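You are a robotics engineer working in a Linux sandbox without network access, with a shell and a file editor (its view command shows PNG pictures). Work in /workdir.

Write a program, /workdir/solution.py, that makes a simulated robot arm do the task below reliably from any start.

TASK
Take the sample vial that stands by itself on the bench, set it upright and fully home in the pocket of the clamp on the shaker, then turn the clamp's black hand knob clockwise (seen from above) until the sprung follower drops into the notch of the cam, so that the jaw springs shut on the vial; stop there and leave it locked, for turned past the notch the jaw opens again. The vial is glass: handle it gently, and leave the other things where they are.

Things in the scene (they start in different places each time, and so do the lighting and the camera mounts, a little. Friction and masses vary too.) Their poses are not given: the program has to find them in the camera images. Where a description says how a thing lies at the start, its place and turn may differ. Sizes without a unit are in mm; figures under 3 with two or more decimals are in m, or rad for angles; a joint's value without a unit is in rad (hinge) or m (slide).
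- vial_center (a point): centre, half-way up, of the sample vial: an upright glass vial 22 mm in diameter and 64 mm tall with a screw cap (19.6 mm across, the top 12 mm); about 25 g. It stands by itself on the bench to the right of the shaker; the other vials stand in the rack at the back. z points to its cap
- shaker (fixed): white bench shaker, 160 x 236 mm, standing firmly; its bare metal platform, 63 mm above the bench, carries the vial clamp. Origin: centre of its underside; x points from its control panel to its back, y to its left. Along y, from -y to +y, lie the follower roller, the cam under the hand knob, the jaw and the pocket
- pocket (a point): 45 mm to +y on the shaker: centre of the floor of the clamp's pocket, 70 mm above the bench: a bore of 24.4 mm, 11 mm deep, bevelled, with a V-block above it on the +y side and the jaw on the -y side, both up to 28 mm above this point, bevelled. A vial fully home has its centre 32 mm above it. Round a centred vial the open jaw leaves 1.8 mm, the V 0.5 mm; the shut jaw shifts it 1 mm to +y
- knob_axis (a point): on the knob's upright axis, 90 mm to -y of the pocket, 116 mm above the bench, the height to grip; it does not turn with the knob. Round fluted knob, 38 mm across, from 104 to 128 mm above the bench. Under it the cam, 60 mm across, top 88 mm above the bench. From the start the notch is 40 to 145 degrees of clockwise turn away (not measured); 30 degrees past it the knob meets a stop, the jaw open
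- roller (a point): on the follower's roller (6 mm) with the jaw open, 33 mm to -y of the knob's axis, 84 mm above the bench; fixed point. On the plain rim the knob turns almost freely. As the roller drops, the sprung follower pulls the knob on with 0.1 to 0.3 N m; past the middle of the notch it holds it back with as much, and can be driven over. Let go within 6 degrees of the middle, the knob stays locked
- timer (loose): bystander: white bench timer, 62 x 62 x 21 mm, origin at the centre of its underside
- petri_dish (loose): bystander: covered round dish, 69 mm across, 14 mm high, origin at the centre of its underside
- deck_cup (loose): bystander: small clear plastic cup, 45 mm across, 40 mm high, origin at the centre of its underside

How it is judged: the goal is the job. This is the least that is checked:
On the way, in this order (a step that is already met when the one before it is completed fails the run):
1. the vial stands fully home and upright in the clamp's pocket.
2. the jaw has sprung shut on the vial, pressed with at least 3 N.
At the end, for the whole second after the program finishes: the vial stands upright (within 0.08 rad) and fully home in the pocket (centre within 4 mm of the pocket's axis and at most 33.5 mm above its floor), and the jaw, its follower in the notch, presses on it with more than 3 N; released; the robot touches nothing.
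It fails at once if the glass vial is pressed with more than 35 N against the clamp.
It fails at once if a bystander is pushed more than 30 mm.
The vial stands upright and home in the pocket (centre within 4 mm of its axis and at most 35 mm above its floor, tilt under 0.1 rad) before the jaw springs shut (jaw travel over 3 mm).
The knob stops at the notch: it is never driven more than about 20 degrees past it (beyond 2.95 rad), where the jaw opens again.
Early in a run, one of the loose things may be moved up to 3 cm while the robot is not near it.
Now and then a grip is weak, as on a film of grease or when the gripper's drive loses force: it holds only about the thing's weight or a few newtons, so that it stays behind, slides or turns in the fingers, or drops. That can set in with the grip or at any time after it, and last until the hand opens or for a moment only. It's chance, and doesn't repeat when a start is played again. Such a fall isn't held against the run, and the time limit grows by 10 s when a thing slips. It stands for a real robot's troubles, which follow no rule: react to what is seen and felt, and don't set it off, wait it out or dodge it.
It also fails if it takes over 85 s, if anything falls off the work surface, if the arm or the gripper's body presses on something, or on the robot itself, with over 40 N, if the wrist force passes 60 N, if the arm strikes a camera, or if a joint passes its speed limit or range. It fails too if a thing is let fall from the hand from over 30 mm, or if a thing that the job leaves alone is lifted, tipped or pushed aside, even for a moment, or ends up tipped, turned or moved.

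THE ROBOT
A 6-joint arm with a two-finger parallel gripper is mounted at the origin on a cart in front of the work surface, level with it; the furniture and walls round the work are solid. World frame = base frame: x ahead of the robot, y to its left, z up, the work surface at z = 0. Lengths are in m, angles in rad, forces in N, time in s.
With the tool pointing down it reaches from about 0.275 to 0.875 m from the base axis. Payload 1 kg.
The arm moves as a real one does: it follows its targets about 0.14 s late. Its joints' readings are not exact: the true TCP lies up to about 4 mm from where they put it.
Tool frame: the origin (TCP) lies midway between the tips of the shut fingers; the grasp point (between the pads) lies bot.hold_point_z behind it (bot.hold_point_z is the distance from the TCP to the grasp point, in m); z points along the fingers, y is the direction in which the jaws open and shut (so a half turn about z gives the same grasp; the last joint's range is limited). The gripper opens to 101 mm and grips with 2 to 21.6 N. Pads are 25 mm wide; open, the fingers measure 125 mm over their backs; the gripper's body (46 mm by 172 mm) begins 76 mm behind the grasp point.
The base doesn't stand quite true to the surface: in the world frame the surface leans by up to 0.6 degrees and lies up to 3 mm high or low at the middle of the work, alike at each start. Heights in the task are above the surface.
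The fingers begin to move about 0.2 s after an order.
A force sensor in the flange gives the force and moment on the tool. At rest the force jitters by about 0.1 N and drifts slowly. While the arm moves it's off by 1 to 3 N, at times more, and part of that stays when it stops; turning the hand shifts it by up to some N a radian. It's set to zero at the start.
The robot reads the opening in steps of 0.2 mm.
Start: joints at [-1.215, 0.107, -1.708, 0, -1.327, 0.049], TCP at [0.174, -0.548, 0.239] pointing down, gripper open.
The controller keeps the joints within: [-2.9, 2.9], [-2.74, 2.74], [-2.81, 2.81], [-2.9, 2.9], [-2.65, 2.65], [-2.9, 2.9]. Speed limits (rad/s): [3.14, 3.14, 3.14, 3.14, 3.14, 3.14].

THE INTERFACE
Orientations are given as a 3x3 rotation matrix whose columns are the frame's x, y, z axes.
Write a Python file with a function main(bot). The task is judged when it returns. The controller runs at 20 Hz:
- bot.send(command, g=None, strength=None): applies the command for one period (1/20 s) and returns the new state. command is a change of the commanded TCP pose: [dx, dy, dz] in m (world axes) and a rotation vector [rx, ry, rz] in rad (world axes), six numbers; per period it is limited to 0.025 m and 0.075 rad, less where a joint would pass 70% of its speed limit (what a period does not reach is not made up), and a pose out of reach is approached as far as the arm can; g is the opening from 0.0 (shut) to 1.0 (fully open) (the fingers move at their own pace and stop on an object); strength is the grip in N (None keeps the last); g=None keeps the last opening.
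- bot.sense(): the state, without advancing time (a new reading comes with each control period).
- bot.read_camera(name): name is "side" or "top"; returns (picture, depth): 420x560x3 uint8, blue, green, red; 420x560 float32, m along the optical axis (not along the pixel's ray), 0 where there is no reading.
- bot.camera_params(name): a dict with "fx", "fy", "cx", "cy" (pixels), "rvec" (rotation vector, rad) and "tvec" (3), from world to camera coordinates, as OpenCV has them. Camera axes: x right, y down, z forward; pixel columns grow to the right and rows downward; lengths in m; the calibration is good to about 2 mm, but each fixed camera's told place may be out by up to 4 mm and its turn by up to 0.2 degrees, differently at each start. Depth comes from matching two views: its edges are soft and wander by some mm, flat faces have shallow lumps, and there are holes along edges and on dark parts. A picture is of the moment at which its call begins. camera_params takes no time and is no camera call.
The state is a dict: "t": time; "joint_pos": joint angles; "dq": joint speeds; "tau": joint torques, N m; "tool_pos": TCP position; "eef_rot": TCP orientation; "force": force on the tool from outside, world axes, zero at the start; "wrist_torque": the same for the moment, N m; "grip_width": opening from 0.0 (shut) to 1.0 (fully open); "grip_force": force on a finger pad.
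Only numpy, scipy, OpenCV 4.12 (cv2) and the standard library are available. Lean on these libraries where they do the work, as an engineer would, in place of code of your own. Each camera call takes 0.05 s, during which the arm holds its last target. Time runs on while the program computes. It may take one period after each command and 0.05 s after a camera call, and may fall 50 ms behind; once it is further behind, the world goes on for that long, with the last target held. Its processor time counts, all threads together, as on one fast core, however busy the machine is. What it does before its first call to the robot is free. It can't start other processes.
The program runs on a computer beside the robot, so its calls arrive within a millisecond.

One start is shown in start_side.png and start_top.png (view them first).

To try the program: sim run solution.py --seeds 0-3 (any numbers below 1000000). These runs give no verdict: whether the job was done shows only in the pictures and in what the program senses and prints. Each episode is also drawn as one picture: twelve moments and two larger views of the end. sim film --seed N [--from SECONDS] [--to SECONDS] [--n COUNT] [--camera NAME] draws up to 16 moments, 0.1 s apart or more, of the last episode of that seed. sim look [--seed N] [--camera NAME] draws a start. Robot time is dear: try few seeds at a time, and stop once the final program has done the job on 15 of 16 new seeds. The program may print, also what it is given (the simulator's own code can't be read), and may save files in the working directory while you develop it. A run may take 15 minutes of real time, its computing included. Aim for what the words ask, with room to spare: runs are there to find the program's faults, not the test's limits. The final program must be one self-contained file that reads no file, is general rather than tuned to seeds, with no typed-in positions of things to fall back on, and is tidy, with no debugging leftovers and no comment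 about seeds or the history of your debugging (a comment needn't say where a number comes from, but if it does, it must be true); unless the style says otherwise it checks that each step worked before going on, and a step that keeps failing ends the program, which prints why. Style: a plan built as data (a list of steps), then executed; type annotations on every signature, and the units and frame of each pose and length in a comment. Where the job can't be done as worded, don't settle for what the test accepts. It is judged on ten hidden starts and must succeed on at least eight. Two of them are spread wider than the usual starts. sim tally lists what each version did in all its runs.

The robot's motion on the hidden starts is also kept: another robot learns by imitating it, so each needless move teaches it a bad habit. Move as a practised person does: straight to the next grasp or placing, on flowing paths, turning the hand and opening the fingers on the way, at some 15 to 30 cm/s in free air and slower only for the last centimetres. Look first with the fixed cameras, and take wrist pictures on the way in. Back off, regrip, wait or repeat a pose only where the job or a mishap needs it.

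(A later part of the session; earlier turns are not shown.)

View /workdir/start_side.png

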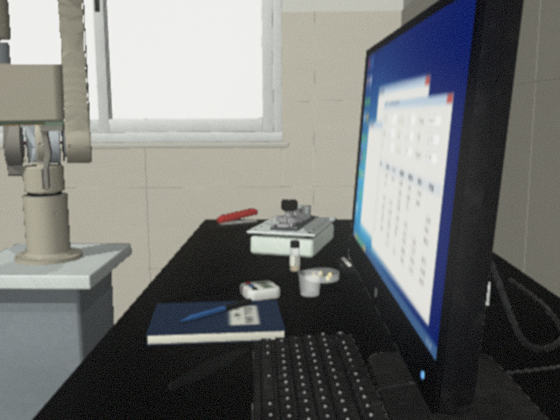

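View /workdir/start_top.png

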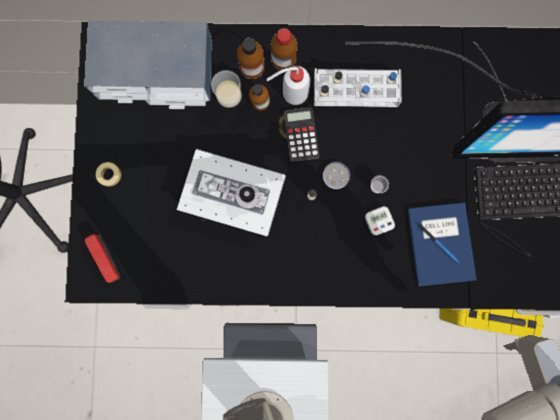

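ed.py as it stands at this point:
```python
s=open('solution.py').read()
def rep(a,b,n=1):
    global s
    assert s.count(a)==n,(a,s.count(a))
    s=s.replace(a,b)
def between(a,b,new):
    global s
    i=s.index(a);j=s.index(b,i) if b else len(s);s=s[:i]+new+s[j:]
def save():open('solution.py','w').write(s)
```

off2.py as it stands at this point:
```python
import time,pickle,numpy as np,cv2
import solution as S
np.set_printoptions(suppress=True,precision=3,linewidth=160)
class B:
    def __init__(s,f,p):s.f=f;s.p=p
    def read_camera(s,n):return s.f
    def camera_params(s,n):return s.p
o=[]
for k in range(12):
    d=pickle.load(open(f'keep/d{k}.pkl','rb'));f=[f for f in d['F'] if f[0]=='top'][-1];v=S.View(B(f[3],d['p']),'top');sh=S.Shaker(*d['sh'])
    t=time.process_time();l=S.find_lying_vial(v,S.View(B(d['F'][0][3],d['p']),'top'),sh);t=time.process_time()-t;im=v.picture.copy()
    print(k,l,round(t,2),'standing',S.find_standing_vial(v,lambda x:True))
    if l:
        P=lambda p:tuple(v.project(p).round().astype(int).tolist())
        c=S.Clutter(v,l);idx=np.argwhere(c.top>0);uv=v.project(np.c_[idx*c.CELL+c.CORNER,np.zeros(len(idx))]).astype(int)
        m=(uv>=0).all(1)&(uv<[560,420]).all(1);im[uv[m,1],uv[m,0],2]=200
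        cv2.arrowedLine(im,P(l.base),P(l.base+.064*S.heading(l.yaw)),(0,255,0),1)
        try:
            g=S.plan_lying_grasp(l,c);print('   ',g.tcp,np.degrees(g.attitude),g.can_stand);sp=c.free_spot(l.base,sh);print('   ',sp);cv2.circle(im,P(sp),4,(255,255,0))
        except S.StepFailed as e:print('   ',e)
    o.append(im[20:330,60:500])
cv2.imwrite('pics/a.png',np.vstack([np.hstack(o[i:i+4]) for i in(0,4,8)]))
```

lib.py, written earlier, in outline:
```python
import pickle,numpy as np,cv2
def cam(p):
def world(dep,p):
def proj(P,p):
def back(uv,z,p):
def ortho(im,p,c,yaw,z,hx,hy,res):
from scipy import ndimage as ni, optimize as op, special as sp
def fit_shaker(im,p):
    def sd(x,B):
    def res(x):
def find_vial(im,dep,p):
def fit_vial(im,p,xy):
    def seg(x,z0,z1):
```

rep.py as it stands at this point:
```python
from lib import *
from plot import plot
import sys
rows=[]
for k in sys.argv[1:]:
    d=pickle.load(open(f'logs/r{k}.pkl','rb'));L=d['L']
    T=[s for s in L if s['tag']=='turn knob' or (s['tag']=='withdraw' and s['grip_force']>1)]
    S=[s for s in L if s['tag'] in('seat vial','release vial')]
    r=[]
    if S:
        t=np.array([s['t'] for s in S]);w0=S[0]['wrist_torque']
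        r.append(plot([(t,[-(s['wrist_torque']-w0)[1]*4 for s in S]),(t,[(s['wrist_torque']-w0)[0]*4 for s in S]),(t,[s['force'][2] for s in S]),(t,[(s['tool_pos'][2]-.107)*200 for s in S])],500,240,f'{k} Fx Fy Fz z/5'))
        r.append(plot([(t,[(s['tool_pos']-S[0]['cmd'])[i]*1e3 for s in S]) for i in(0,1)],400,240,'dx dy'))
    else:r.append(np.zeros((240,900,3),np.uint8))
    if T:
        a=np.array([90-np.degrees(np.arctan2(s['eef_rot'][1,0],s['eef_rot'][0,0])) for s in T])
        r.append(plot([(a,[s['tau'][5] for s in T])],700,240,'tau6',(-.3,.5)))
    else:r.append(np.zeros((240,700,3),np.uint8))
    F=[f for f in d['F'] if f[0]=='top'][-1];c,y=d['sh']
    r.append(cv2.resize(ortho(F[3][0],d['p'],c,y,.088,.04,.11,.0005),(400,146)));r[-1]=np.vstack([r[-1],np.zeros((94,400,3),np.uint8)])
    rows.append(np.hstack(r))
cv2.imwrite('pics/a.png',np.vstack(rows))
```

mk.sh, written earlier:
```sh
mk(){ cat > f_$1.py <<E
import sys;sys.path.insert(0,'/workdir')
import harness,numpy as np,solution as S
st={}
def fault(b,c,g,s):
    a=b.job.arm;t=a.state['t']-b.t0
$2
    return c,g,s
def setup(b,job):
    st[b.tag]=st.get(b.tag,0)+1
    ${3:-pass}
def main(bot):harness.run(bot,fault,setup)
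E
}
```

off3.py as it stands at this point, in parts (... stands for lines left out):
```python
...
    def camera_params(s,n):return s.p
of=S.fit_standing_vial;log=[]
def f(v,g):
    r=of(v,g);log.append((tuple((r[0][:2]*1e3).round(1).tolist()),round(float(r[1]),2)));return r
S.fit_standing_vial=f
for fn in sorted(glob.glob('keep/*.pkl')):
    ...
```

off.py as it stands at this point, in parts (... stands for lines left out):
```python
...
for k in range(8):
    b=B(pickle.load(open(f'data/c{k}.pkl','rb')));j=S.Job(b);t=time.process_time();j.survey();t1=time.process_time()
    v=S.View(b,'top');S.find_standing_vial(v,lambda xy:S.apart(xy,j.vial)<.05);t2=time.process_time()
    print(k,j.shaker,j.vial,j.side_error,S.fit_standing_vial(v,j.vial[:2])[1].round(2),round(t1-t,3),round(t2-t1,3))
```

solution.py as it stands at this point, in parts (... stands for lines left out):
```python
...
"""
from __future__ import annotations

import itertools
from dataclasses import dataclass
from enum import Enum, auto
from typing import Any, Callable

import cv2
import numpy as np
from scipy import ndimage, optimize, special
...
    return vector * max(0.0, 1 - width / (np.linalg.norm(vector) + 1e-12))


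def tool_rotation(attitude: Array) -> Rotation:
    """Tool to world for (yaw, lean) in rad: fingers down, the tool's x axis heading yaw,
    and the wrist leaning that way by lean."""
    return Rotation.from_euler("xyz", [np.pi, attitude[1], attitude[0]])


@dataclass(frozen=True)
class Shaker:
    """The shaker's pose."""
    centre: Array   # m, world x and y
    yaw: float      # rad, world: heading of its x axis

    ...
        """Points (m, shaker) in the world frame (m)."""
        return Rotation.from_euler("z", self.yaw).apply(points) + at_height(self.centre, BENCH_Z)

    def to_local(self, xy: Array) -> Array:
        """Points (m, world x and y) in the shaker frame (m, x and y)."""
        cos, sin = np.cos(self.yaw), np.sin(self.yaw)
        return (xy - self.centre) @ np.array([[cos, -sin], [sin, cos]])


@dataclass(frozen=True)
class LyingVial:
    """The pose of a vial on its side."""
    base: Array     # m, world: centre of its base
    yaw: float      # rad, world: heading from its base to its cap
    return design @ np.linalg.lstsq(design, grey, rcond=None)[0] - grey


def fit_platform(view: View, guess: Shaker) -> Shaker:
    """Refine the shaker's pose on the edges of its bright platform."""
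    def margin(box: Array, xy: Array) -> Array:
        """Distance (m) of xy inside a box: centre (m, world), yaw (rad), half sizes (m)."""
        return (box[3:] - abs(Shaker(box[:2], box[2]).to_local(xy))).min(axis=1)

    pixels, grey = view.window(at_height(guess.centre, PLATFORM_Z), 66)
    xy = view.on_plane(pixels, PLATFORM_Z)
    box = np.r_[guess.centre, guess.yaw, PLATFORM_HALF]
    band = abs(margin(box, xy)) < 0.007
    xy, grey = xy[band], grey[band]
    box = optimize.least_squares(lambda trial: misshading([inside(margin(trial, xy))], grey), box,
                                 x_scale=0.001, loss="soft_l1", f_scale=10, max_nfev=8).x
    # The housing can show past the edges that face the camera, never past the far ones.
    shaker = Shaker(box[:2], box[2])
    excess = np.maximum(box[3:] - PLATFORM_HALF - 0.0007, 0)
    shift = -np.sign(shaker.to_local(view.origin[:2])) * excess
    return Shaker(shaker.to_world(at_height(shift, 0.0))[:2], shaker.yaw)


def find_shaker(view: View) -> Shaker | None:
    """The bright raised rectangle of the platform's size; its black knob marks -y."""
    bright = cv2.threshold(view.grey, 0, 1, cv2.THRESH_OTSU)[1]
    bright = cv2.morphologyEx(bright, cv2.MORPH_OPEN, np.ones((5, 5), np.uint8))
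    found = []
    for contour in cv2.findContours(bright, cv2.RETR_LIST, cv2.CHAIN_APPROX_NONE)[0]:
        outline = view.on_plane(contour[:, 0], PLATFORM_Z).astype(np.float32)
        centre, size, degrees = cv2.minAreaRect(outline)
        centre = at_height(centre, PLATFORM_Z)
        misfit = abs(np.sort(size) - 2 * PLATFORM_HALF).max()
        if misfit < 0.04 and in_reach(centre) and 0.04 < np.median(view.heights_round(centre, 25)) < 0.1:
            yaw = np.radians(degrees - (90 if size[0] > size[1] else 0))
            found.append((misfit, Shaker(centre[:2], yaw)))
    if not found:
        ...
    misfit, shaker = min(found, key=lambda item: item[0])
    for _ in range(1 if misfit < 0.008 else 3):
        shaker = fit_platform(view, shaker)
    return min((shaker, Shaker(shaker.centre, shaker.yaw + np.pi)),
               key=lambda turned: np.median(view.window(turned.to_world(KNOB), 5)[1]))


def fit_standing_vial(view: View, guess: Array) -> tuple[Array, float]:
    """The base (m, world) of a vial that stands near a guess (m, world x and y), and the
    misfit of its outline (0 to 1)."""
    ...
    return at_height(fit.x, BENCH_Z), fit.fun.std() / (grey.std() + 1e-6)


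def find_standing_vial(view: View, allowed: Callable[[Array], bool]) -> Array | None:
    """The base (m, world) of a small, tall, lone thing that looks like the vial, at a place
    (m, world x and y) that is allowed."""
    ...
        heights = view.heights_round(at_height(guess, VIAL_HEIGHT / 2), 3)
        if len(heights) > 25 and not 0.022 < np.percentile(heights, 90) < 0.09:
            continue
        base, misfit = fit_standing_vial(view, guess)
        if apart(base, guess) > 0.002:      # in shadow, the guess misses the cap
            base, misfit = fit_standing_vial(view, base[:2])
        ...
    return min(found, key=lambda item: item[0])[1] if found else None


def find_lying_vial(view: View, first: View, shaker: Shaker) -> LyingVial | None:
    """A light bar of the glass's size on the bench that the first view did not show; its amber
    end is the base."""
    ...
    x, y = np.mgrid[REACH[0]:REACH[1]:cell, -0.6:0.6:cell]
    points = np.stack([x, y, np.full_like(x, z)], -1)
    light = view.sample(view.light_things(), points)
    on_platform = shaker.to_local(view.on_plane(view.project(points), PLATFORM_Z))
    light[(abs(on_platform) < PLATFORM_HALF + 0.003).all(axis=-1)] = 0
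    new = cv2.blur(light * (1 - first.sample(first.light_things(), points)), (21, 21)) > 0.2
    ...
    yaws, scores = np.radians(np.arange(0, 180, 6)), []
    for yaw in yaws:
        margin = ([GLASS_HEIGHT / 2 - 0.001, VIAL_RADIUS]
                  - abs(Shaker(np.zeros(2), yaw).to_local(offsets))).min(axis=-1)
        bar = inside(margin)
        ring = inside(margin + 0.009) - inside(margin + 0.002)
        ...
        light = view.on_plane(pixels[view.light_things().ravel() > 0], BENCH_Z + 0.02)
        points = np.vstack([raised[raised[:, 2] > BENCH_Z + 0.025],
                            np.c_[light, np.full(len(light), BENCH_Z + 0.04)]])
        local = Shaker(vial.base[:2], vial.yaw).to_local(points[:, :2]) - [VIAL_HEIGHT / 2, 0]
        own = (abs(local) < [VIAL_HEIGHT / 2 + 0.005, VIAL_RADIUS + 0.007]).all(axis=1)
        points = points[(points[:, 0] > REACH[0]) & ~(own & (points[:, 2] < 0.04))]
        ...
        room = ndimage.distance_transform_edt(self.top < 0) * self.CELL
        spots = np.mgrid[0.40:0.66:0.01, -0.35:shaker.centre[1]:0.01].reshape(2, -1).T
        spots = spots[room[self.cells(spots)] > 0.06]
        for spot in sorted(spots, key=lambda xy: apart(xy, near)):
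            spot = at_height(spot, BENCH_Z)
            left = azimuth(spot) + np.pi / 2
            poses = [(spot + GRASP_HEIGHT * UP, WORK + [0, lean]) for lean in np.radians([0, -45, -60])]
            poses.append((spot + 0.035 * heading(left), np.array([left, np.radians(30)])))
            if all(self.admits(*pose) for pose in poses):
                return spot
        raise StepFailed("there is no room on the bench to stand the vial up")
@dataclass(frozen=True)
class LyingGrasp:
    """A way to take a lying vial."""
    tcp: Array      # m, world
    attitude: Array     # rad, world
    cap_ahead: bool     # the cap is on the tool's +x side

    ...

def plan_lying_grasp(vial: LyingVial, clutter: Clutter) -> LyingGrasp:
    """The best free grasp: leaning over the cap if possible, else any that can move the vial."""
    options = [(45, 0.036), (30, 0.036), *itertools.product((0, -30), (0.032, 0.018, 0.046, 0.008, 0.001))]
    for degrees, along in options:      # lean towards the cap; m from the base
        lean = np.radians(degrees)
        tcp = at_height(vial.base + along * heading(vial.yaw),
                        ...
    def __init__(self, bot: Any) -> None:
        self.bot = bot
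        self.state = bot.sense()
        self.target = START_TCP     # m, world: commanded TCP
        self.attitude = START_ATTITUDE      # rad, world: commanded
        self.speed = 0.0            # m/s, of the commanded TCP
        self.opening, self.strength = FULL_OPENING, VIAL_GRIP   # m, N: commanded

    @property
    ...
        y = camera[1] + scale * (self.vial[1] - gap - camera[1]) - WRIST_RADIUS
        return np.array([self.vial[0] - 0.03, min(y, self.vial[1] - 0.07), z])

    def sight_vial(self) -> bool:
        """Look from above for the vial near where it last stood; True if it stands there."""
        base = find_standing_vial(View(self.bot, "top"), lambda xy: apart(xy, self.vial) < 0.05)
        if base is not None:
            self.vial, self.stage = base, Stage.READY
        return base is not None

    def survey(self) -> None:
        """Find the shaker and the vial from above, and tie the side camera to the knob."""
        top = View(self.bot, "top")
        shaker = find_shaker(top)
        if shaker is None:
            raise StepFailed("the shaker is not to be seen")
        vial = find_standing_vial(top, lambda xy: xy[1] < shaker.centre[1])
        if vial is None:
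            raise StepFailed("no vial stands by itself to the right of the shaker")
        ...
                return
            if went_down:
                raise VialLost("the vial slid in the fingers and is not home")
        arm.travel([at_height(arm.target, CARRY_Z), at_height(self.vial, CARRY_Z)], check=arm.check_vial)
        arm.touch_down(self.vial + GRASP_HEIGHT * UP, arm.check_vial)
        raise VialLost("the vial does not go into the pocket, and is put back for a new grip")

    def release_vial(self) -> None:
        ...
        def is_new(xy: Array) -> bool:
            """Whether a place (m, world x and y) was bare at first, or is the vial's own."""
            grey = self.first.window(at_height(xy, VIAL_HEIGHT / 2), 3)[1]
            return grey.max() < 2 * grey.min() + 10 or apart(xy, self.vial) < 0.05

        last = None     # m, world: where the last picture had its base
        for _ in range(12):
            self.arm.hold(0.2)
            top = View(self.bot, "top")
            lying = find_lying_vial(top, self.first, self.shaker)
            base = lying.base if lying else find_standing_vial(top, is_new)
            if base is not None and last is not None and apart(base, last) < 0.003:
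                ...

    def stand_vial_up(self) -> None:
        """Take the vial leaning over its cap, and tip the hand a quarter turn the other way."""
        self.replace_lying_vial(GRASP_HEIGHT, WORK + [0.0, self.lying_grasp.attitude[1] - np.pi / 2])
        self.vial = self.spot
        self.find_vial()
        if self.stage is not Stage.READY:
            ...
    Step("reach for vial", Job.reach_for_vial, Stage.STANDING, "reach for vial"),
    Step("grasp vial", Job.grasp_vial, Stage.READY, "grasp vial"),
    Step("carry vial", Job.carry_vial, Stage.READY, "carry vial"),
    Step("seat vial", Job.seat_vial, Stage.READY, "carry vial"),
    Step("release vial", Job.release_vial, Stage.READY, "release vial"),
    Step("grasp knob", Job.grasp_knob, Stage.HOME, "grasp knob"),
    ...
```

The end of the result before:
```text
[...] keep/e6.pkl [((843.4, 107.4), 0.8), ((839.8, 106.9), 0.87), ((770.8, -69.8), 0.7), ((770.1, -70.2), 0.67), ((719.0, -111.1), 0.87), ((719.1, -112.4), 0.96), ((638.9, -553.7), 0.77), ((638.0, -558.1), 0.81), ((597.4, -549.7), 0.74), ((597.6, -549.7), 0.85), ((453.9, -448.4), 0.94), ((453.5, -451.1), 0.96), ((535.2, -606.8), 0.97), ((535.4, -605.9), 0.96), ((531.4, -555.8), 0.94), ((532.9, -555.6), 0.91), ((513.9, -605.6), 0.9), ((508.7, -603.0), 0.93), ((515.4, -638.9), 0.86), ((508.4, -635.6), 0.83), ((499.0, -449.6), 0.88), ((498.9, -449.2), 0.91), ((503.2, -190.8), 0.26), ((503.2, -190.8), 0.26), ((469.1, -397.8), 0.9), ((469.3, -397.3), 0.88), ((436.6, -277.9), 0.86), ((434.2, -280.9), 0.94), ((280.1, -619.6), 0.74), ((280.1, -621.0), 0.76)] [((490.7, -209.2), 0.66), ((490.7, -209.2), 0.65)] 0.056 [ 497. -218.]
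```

```bash
cd /workdir; python3 - <<'E'
from ed import *
between("def fit_standing_vial","def find_standing_vial",'''def vial_residuals(view: View, near: Array) -> Callable[[Array], Array]:
    """For the pixels round a place (m, world x and y): a function that gives their residuals
    for a vial standing at xy (m, world). Their norm, the misfit, lies between 0 and 1."""
    def gap(xy: Array, low: float, high: float) -> Array:
        """Level distance (m) of rays from the axis xy, between two heights (m above the bench)."""
        start, run = foot + low * slope - xy, (high - low) * slope
        along = np.clip(-(start * run).sum(1) / ((run * run).sum(1) + 1e-12), 0, 1)
        return np.linalg.norm(start + along[:, None] * run, axis=1)

    def residuals(xy: Array) -> Array:
        """Cap, glass and contents are one layer each."""
        cap = inside(CAP_RADIUS - gap(xy, GLASS_HEIGHT, VIAL_HEIGHT))
        body = [inside(VIAL_RADIUS - gap(xy, 0.0, top)) * (1 - cap)
                for top in (GLASS_HEIGHT, VIAL_HEIGHT / 2)]
        return misshading([cap, *body], grey) / (np.linalg.norm(grey - grey.mean()) + 1e-6)

    pixels, grey = view.window(at_height(near, VIAL_HEIGHT / 2), 12)
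    foot = view.on_plane(pixels, BENCH_Z)                   # m, world
    slope = view.on_plane(pixels, BENCH_Z + 1.0) - foot     # m per m of height
    close = gap(near, 0.0, VIAL_HEIGHT) < VIAL_RADIUS + 0.006
    foot, slope, grey = foot[close], slope[close], grey[close]
    return residuals


def fit_standing_vial(view: View, guess: Array) -> tuple[float, Array]:
    """The misfit and the base (m, world) of a vial near a guess (m, world x and y)."""
    # In shadow only the glass shows, on the camera's side of the axis.
    outward = heading(azimuth(guess - view.origin[:2]))[:2]
    starts = [guess + shift * outward for shift in (-0.001, 0.002, 0.005, 0.008)]
    misfits = [np.linalg.norm(vial_residuals(view, xy)(xy)) for xy in starts]
    misfit, xy = min(misfits), starts[np.argmin(misfits)]
    if misfit < 0.75:
        fit = optimize.least_squares(vial_residuals(view, xy), xy, x_scale=0.001, max_nfev=8)
        misfit, xy = np.linalg.norm(fit.fun), fit.x
    return misfit, at_height(xy, BENCH_Z)


''')
between("        base, misfit = fit_standing_vial(view, guess)","def find_lying_vial",'''        found.append(fit_standing_vial(view, guess))
    misfit, base = min(found, key=lambda item: item[0], default=(1.0, None))
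    return base if misfit < 0.5 else None


''')
save()
E
sed -i 's/log.append((tuple((r\[0\]\[:2\]\*1e3).round(1).tolist()),round(float(r\[1\]),2)));return r/log.append((round(float(r[0]),2),tuple((r[1][:2]*1e3).round(1).tolist())));log.sort();del log[2:];return r/' off3.py
OMP_NUM_THREADS=1 OPENBLAS_NUM_THREADS=1 python3 off3.py; sed -i 's/S.fit_standing_vial(v,j.vial\[:2\])\[1\].round(2),//' off.py; OMP_NUM_THREADS=1 OPENBLAS_NUM_THREADS=1 python3 off.py | cut -c60-
```

```text
keep/d0.pkl [(0.19, (554.7, -104.7)), (0.66, (767.1, -81.5))] [(0.22, (577.7, -114.9))] 0.034 [ 577.6 -114.9]
keep/d1.pkl [(0.17, (527.9, -231.5)), (0.82, (281.4, -620.6))] [(0.18, (527.9, -231.5))] 0.05 [ 527.9 -231.5]
keep/d10.pkl [(0.27, (542.7, -179.2)), (0.67, (276.4, -493.6))] [(0.28, (542.8, -179.2))] 0.038 [ 542.7 -179.2]
keep/d11.pkl [(0.25, (542.2, -109.3)), (0.84, (283.3, -641.0))] [(0.21, (542.4, -109.2))] 0.036 [ 542.4 -109.2]
keep/d12.pkl [(0.17, (527.9, -231.5)), (0.82, (281.4, -620.6))] [(0.17, (527.9, -231.5))] 0.04 [ 527.9 -231.5]
keep/d2.pkl [(0.19, (588.9, -68.0)), (0.82, (281.4, -629.0))] [(0.2, (609.9, -76.1))] 0.031 [609.9 -76.1]
keep/d3.pkl [(0.28, (493.3, -86.1)), (0.86, (859.1, 113.0))] [(0.27, (508.3, -75.7))] 0.044 [508.3 -75.7]
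keep/d4.pkl [(0.3, (429.7, -103.8)), (0.86, (854.6, 110.7))] [(0.3, (430.0, -103.9))] 0.047 [ 430.  -103.9]
keep/d5.pkl [(0.25, (508.2, -102.1)), (0.81, (275.1, -626.2))] [(0.25, (508.2, -102.0))] 0.042 [ 508.2 -102. ]
keep/d6.pkl [(0.19, (588.9, -68.0)), (0.82, (281.4, -629.0))] [(0.2, (609.9, -76.1))] 0.046 [609.9 -76.1]
keep/d7.pkl [(0.3, (429.7, -103.8)), (0.86, (854.6, 110.7))] [(0.3, (430.0, -103.9))] 0.046 [ 430.  -103.9]
keep/d8.pkl [(0.25, (508.2, -102.1)), (0.81, (275.1, -626.2))] [(0.24, (508.2, -102.0))] 0.044 [ 508.2 -102. ]
keep/d9.pkl [(0.28, (493.3, -86.1)), (0.86, (859.1, 113.0))] [(0.27, (508.3, -75.7))] 0.047 [508.3 -75.7]
keep/e0.pkl [(0.24, (548.9, -141.9)), (0.86, (832.1, 25.9))] [(0.25, (564.7, -138.9))] 0.03 [ 564.7 -138.9]
keep/e1.pkl [(0.17, (527.9, -231.5)), (0.82, (281.4, -620.6))] [(0.18, (527.9, -231.5))] 0.041 [ 527.9 -231.5]
keep/e2.pkl [(0.24, (582.9, -64.7))] [(0.22, (601.4, -56.8))] 0.047 [606.8 -57.2]
keep/e3.pkl [(0.2, (526.1, -226.8)), (0.84, (734.4, -53.8))] [(0.17, (526.3, -226.8))] 0.045 [ 535.4 -246.5]
keep/e4.pkl [(0.24, (570.1, -267.0)), (0.85, (848.2, 110.7))] [(0.24, (570.1, -267.0))] 0.033 [ 570.1 -267. ]
keep/e5.pkl [(0.27, (589.2, -98.4)), (0.85, (526.6, -551.3))] [(0.22, (576.3, -89.2))] 0.036 [576.3 -89.2]
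keep/e6.pkl [(0.26, (503.2, -190.8)), (0.64, (791.2, -69.0))] [(0.25, (497.1, -218.0))] 0.048 [ 497. -218.]
34111858118465266)) [ 0.5279 -0.2315 -0.004 ] [-0.0035  0.      0.    ] 0.108 0.038
07329798005366865)) [ 0.5889 -0.068  -0.004 ] [ 0.002  0.    -0.004] 0.093 0.053
1286033821153647)) [ 0.5547 -0.1047 -0.004 ] [ 0.006  0.    -0.002] 0.126 0.043
2864818724267856)) [ 0.4933 -0.0861 -0.004 ] [-0.006  0.     0.002] 0.1 0.049
08621238057247475)) [ 0.5082 -0.1021 -0.004 ] [0.001  0.     0.0005] 0.068 0.038
1929365459161577)) [ 0.4297 -0.1038 -0.004 ] [-0.004  0.     0.003] 0.094 0.05
2731201027746052)) [ 0.5427 -0.1792 -0.004 ] [0.002 0.    0.001] 0.121 0.043
19062667870295633)) [ 0.5422 -0.1093 -0.004 ] [-0.006   0.     -0.0005] 0.121 0.049
```

```bash
cd /workdir; python3 - <<'E'
from ed import *
import ed,re
rep("import itertools\n","")
rep("from enum import Enum, auto\n","from enum import Enum, auto\nfrom functools import partial\nfrom operator import itemgetter\n")
rep("    options = [(45, 0.036), (30, 0.036), *itertools.product((0, -30), (0.032, 0.018, 0.046, 0.008, 0.001))]\n",
"    options = [(45, 0.036), (30, 0.036)]\n    options += [(lean, along) for lean in (0, -30) for along in (0.032, 0.018, 0.046, 0.008, 0.001)]\n")
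rep("      # lean towards the cap; m from the base","      # degrees of lean towards the cap; m from the base")
rep("key=lambda item: item[0]","key=itemgetter(0)",2)
between("\n    def to_local","\n\n@dataclass(frozen=True)\nclass LyingVial","")
rep('''def tool_rotation(''','''def in_frame(xy: Array, origin: Array, yaw: float) -> Array:
    """Points (m, world x and y) in a level frame at origin (m, world), turned by yaw (rad)."""
    cos, sin = np.cos(yaw), np.sin(yaw)
    return (xy - origin[:2]) @ np.array([[cos, -sin], [sin, cos]])


def tool_rotation(''')
between("def fit_platform","def find_shaker",'''def fit_platform(view: View, guess: Shaker) -> Shaker:
    """Refine the shaker's pose on the edges of its bright platform. A box is a centre
    (m, world x and y), a yaw (rad) and two half sizes (m)."""
    def margin(box: Array) -> Array:
        """The pixels' distances (m) inside a box."""
        return (box[3:] - abs(in_frame(xy, box[:2], box[2]))).min(axis=1)

    def residuals(box: Array) -> Array:
        """Grey levels that a bright box leaves unexplained."""
        return misshading([inside(margin(box))], grey)

    pixels, grey = view.window(at_height(guess.centre, PLATFORM_Z), 66)
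    xy = view.on_plane(pixels, PLATFORM_Z)
    start = np.r_[guess.centre, guess.yaw, PLATFORM_HALF]
    band = abs(margin(start)) < 0.007
    xy, grey = xy[band], grey[band]
    fit = optimize.least_squares(residuals, start, x_scale=0.001, loss="soft_l1", f_scale=10,
                                 max_nfev=8).x
    # The housing can show past the edges that face the camera, never past the far ones.
    excess = np.maximum(fit[3:] - PLATFORM_HALF - 0.0007, 0)
    shift = -np.sign(in_frame(view.origin[:2], fit[:2], fit[2])) * excess
    return Shaker(Shaker(fit[:2], fit[2]).to_world(at_height(shift, 0.0))[:2], fit[2])


''')
rep('''        if misfit < 0.04 and in_reach(centre) and 0.04 < np.median(view.heights_round(centre, 25)) < 0.1:
''','''        if (misfit < 0.04 and in_reach(centre)
                and 0.04 < np.median(view.heights_round(centre, 25)) < 0.1):
''')
rep('''    return min((shaker, Shaker(shaker.centre, shaker.yaw + np.pi)),
               key=lambda turned: np.median(view.window(turned.to_world(KNOB), 5)[1]))
''','''    ways = [shaker, Shaker(shaker.centre, shaker.yaw + np.pi)]
    return ways[np.argmin([np.median(view.window(way.to_world(KNOB), 5)[1]) for way in ways])]
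''')
rep("shaker.to_local(view.on_plane(view.project(points), PLATFORM_Z))","in_frame(view.on_plane(view.project(points), PLATFORM_Z),\n                           shaker.centre, shaker.yaw)")
rep("Shaker(np.zeros(2), yaw).to_local(offsets)","in_frame(offsets, np.zeros(2), yaw)")
rep("Shaker(vial.base[:2], vial.yaw).to_local(points[:, :2])","in_frame(points[:, :2], vial.base, vial.yaw)")
rep("key=lambda xy: apart(xy, near)","key=partial(apart, near)")
rep('''        base = find_standing_vial(View(self.bot, "top"), lambda xy: apart(xy, self.vial) < 0.05)
''','''        base = find_standing_vial(View(self.bot, "top"), self.is_near_vial)
''')
rep('''    def sight_vial''','''    def is_near_vial(self, xy: Array) -> bool:
        """Whether a place (m, world x and y) is close to where the vial last stood."""
        return apart(xy, self.vial) < 0.05

    def sight_vial''')
rep("or apart(xy, self.vial) < 0.05\n\n        last","or self.is_near_vial(xy)\n\n        last")
rep('''        top = View(self.bot, "top")
        shaker = find_shaker(top)
''','''        def is_right_of_shaker(xy: Array) -> bool:
            """Whether a place (m, world x and y) is on the vial's side of the shaker."""
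            return xy[1] < shaker.centre[1]

        top = View(self.bot, "top")
        shaker = find_shaker(top)
''')
rep("lambda xy: xy[1] < shaker.centre[1]","is_right_of_shaker")
rep('''        arm.travel([at_height(arm.target, CARRY_Z), at_height(self.vial, CARRY_Z)], check=arm.check_vial)
''','''        arm.travel([at_height(arm.target, CARRY_Z), at_height(self.vial, CARRY_Z)],
                   check=arm.check_vial)
''')
rep('''            poses = [(spot + GRASP_HEIGHT * UP, WORK + [0, lean]) for lean in np.radians([0, -45, -60])]
''','''            poses = [(spot + GRASP_HEIGHT * UP, WORK + [0, lean])
                     for lean in np.radians([0, -45, -60])]
''')
rep('''        self.replace_lying_vial(GRASP_HEIGHT, WORK + [0.0, self.lying_grasp.attitude[1] - np.pi / 2])
''','''        lean = self.lying_grasp.attitude[1] - np.pi / 2
        self.replace_lying_vial(GRASP_HEIGHT, WORK + [0.0, lean])
''')
rep('''    tcp: Array      # m, world
    attitude: Array ''','''    tcp: Array          # m, world
    attitude: Array ''')
rep('''        self.target = START_TCP     # m, world: commanded TCP
        self.attitude = START_ATTITUDE      # rad, world: commanded
        self.speed = 0.0            # m/s, of the commanded TCP
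''','''        self.target = START_TCP             # m, world: commanded TCP
        self.attitude = START_ATTITUDE      # rad, world: commanded
        self.speed = 0.0                    # m/s, of the commanded TCP
''')
rep('Step("seat vial", Job.seat_vial, Stage.READY, "carry vial")','Step("seat vial", Job.seat_vial, Stage.READY, "find vial")')
save()
E
grep -n lambda solution.py; awk 'length>101' solution.py; python3 off.py | head -2; python3 off2.py | head -6
python3 - <<'E'
from lib import *
d=pickle.load(open('data/c0.pkl','rb'));W=world(d['side'][0][1],d['side_p'])[d['side'][0][1]>0];m=(W[:,2]>.1)&(W[:,0]>.5)&(W[:,0]<.9)&(W[:,1]<-.3)&(W[:,1]>-.6)
for y in(-.6,-.55,-.5,-.47,-.44,-.41):
    k=m&(W[:,1]>y)&(W[:,1]<y+.03);print(y,k.sum(),k.any() and np.percentile(W[k,0],2))
E
. ./mk.sh
mk y9 "    pass" "if b.tag=='carry vial':S.POCKET_AIM[:2]+=[0,.009]"
mk y20 "    pass" "if b.tag=='carry vial':S.POCKET_AIM[:2]=[0,.0444+(.018 if st[b.tag]==1 else 0)]"
mk xw "    if b.tag=='seat vial' and st['seat vial']==1:s=2" "if b.tag=='carry vial':S.POCKET_AIM[:2]=[.008 if st[b.tag]==1 else 0,.0444]"
rm logs/r*; for p in y9:14 y20:15 xw:16; do echo == $p; sim run f_${p%:*}.py --seeds ${p#*:} | grep -vE "drawn|printed|1 run"; done; python3 rep.py 0 1 2
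```

View /workdir/pics/a.png

```text
0 Shaker(centre=array([0.5783, 0.1229]), yaw=np.float64(-0.34111858118465266)) [ 0.5279 -0.2315 -0.004 ] [-0.0035  0.      0.    ] 0.117 0.039
1 Shaker(centre=array([0.5916, 0.099 ]), yaw=np.float64(-0.07329798005366865)) [ 0.5889 -0.068  -0.004 ] [ 0.002  0.    -0.004] 0.064 0.041
0 LyingVial(base=array([0.598, 0.035, 0.007]), yaw=np.float64(0.7330382858376184)) 0.48 standing None
    [ 0.604  0.041 -0.003] [42.  0.] False
    [ 0.57  -0.04  -0.004]
1 LyingVial(base=array([ 0.531, -0.127,  0.007]), yaw=np.float64(2.5132741228718345)) 0.4 standing None
    [ 0.505 -0.108 -0.003] [-36.  -0.] False
    there is no room on the bench to stand the vial up
-0.6 1005 0.6582841194689496
-0.55 775 0.6586945733223881
-0.5 484 0.6602140455763642
-0.47 196 0.6613208733149417
-0.44 73 0.6645011719572085
-0.41 8 0.6671025129965511
== y9:14
seed 14: ran (23.71 s, 0.06 s of it while the program computed)
  peaks (forces smoothed over 0.04 s; joint_speed as a share of its limit): {'wrist_N': 9.36, 'joint_speed': 0.34}
    Done at 20.8 s: the vial is home and the clamp is locked.
    log 0 survey@0.0 reach for vial@2.5 grasp vial@3.8 carry vial@6.4 seat vial@14.7 release vial@15.1 grasp knob@16.8 turn knob@19.8 withdraw@20.8 cap [-1.5  0.  23. ] side [-1.5  0.  -3.5]
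== y20:15
seed 15: ran (37.55 s)
  peaks (forces smoothed over 0.04 s; joint_speed as a share of its limit): {'wrist_N': 8.05, 'joint_speed': 0.34}
    20.8 s, seat vial: the vial does not go into the pocket, and is put back for a new grip
    Done at 34.5 s: the vial is home and the clamp is locked.
    log 1 survey@0.0 reach for vial@2.5 grasp vial@3.8 carry vial@6.3 find vial@22.4 grasp vial@24.1 carry vial@26.6 seat vial@28.1 release vial@28.5 grasp knob@30.2 turn knob@33.5 withdraw@34.5 cap [-1.5  0.  22.5] side [ 1.  0. -2.]
== xw:16
seed 16: ran (53.45 s, 1.45 s of it while the program computed)
  peaks (forces smoothed over 0.04 s; joint_speed as a share of its limit): {'wrist_N': 7.26, 'joint_speed': 0.65}
    8.9 s, seat vial: the vial slid in the fingers and is not home
    Done at 50.5 s: the vial is home and the clamp is locked.
    log 2 survey@0.0 reach for vial@2.5 grasp vial@3.7 carry vial@6.4 find vial@13.6 move vial clear@26.5 stand vial up@39.2 grasp vial@41.2 carry vial@43.0 seat vial@44.6 release vial@45.0 grasp knob@46.7 turn knob@49.5 withdraw@50.5 cap [-1.  0. 23.] side [ 0.5  0.  -1. ]
```

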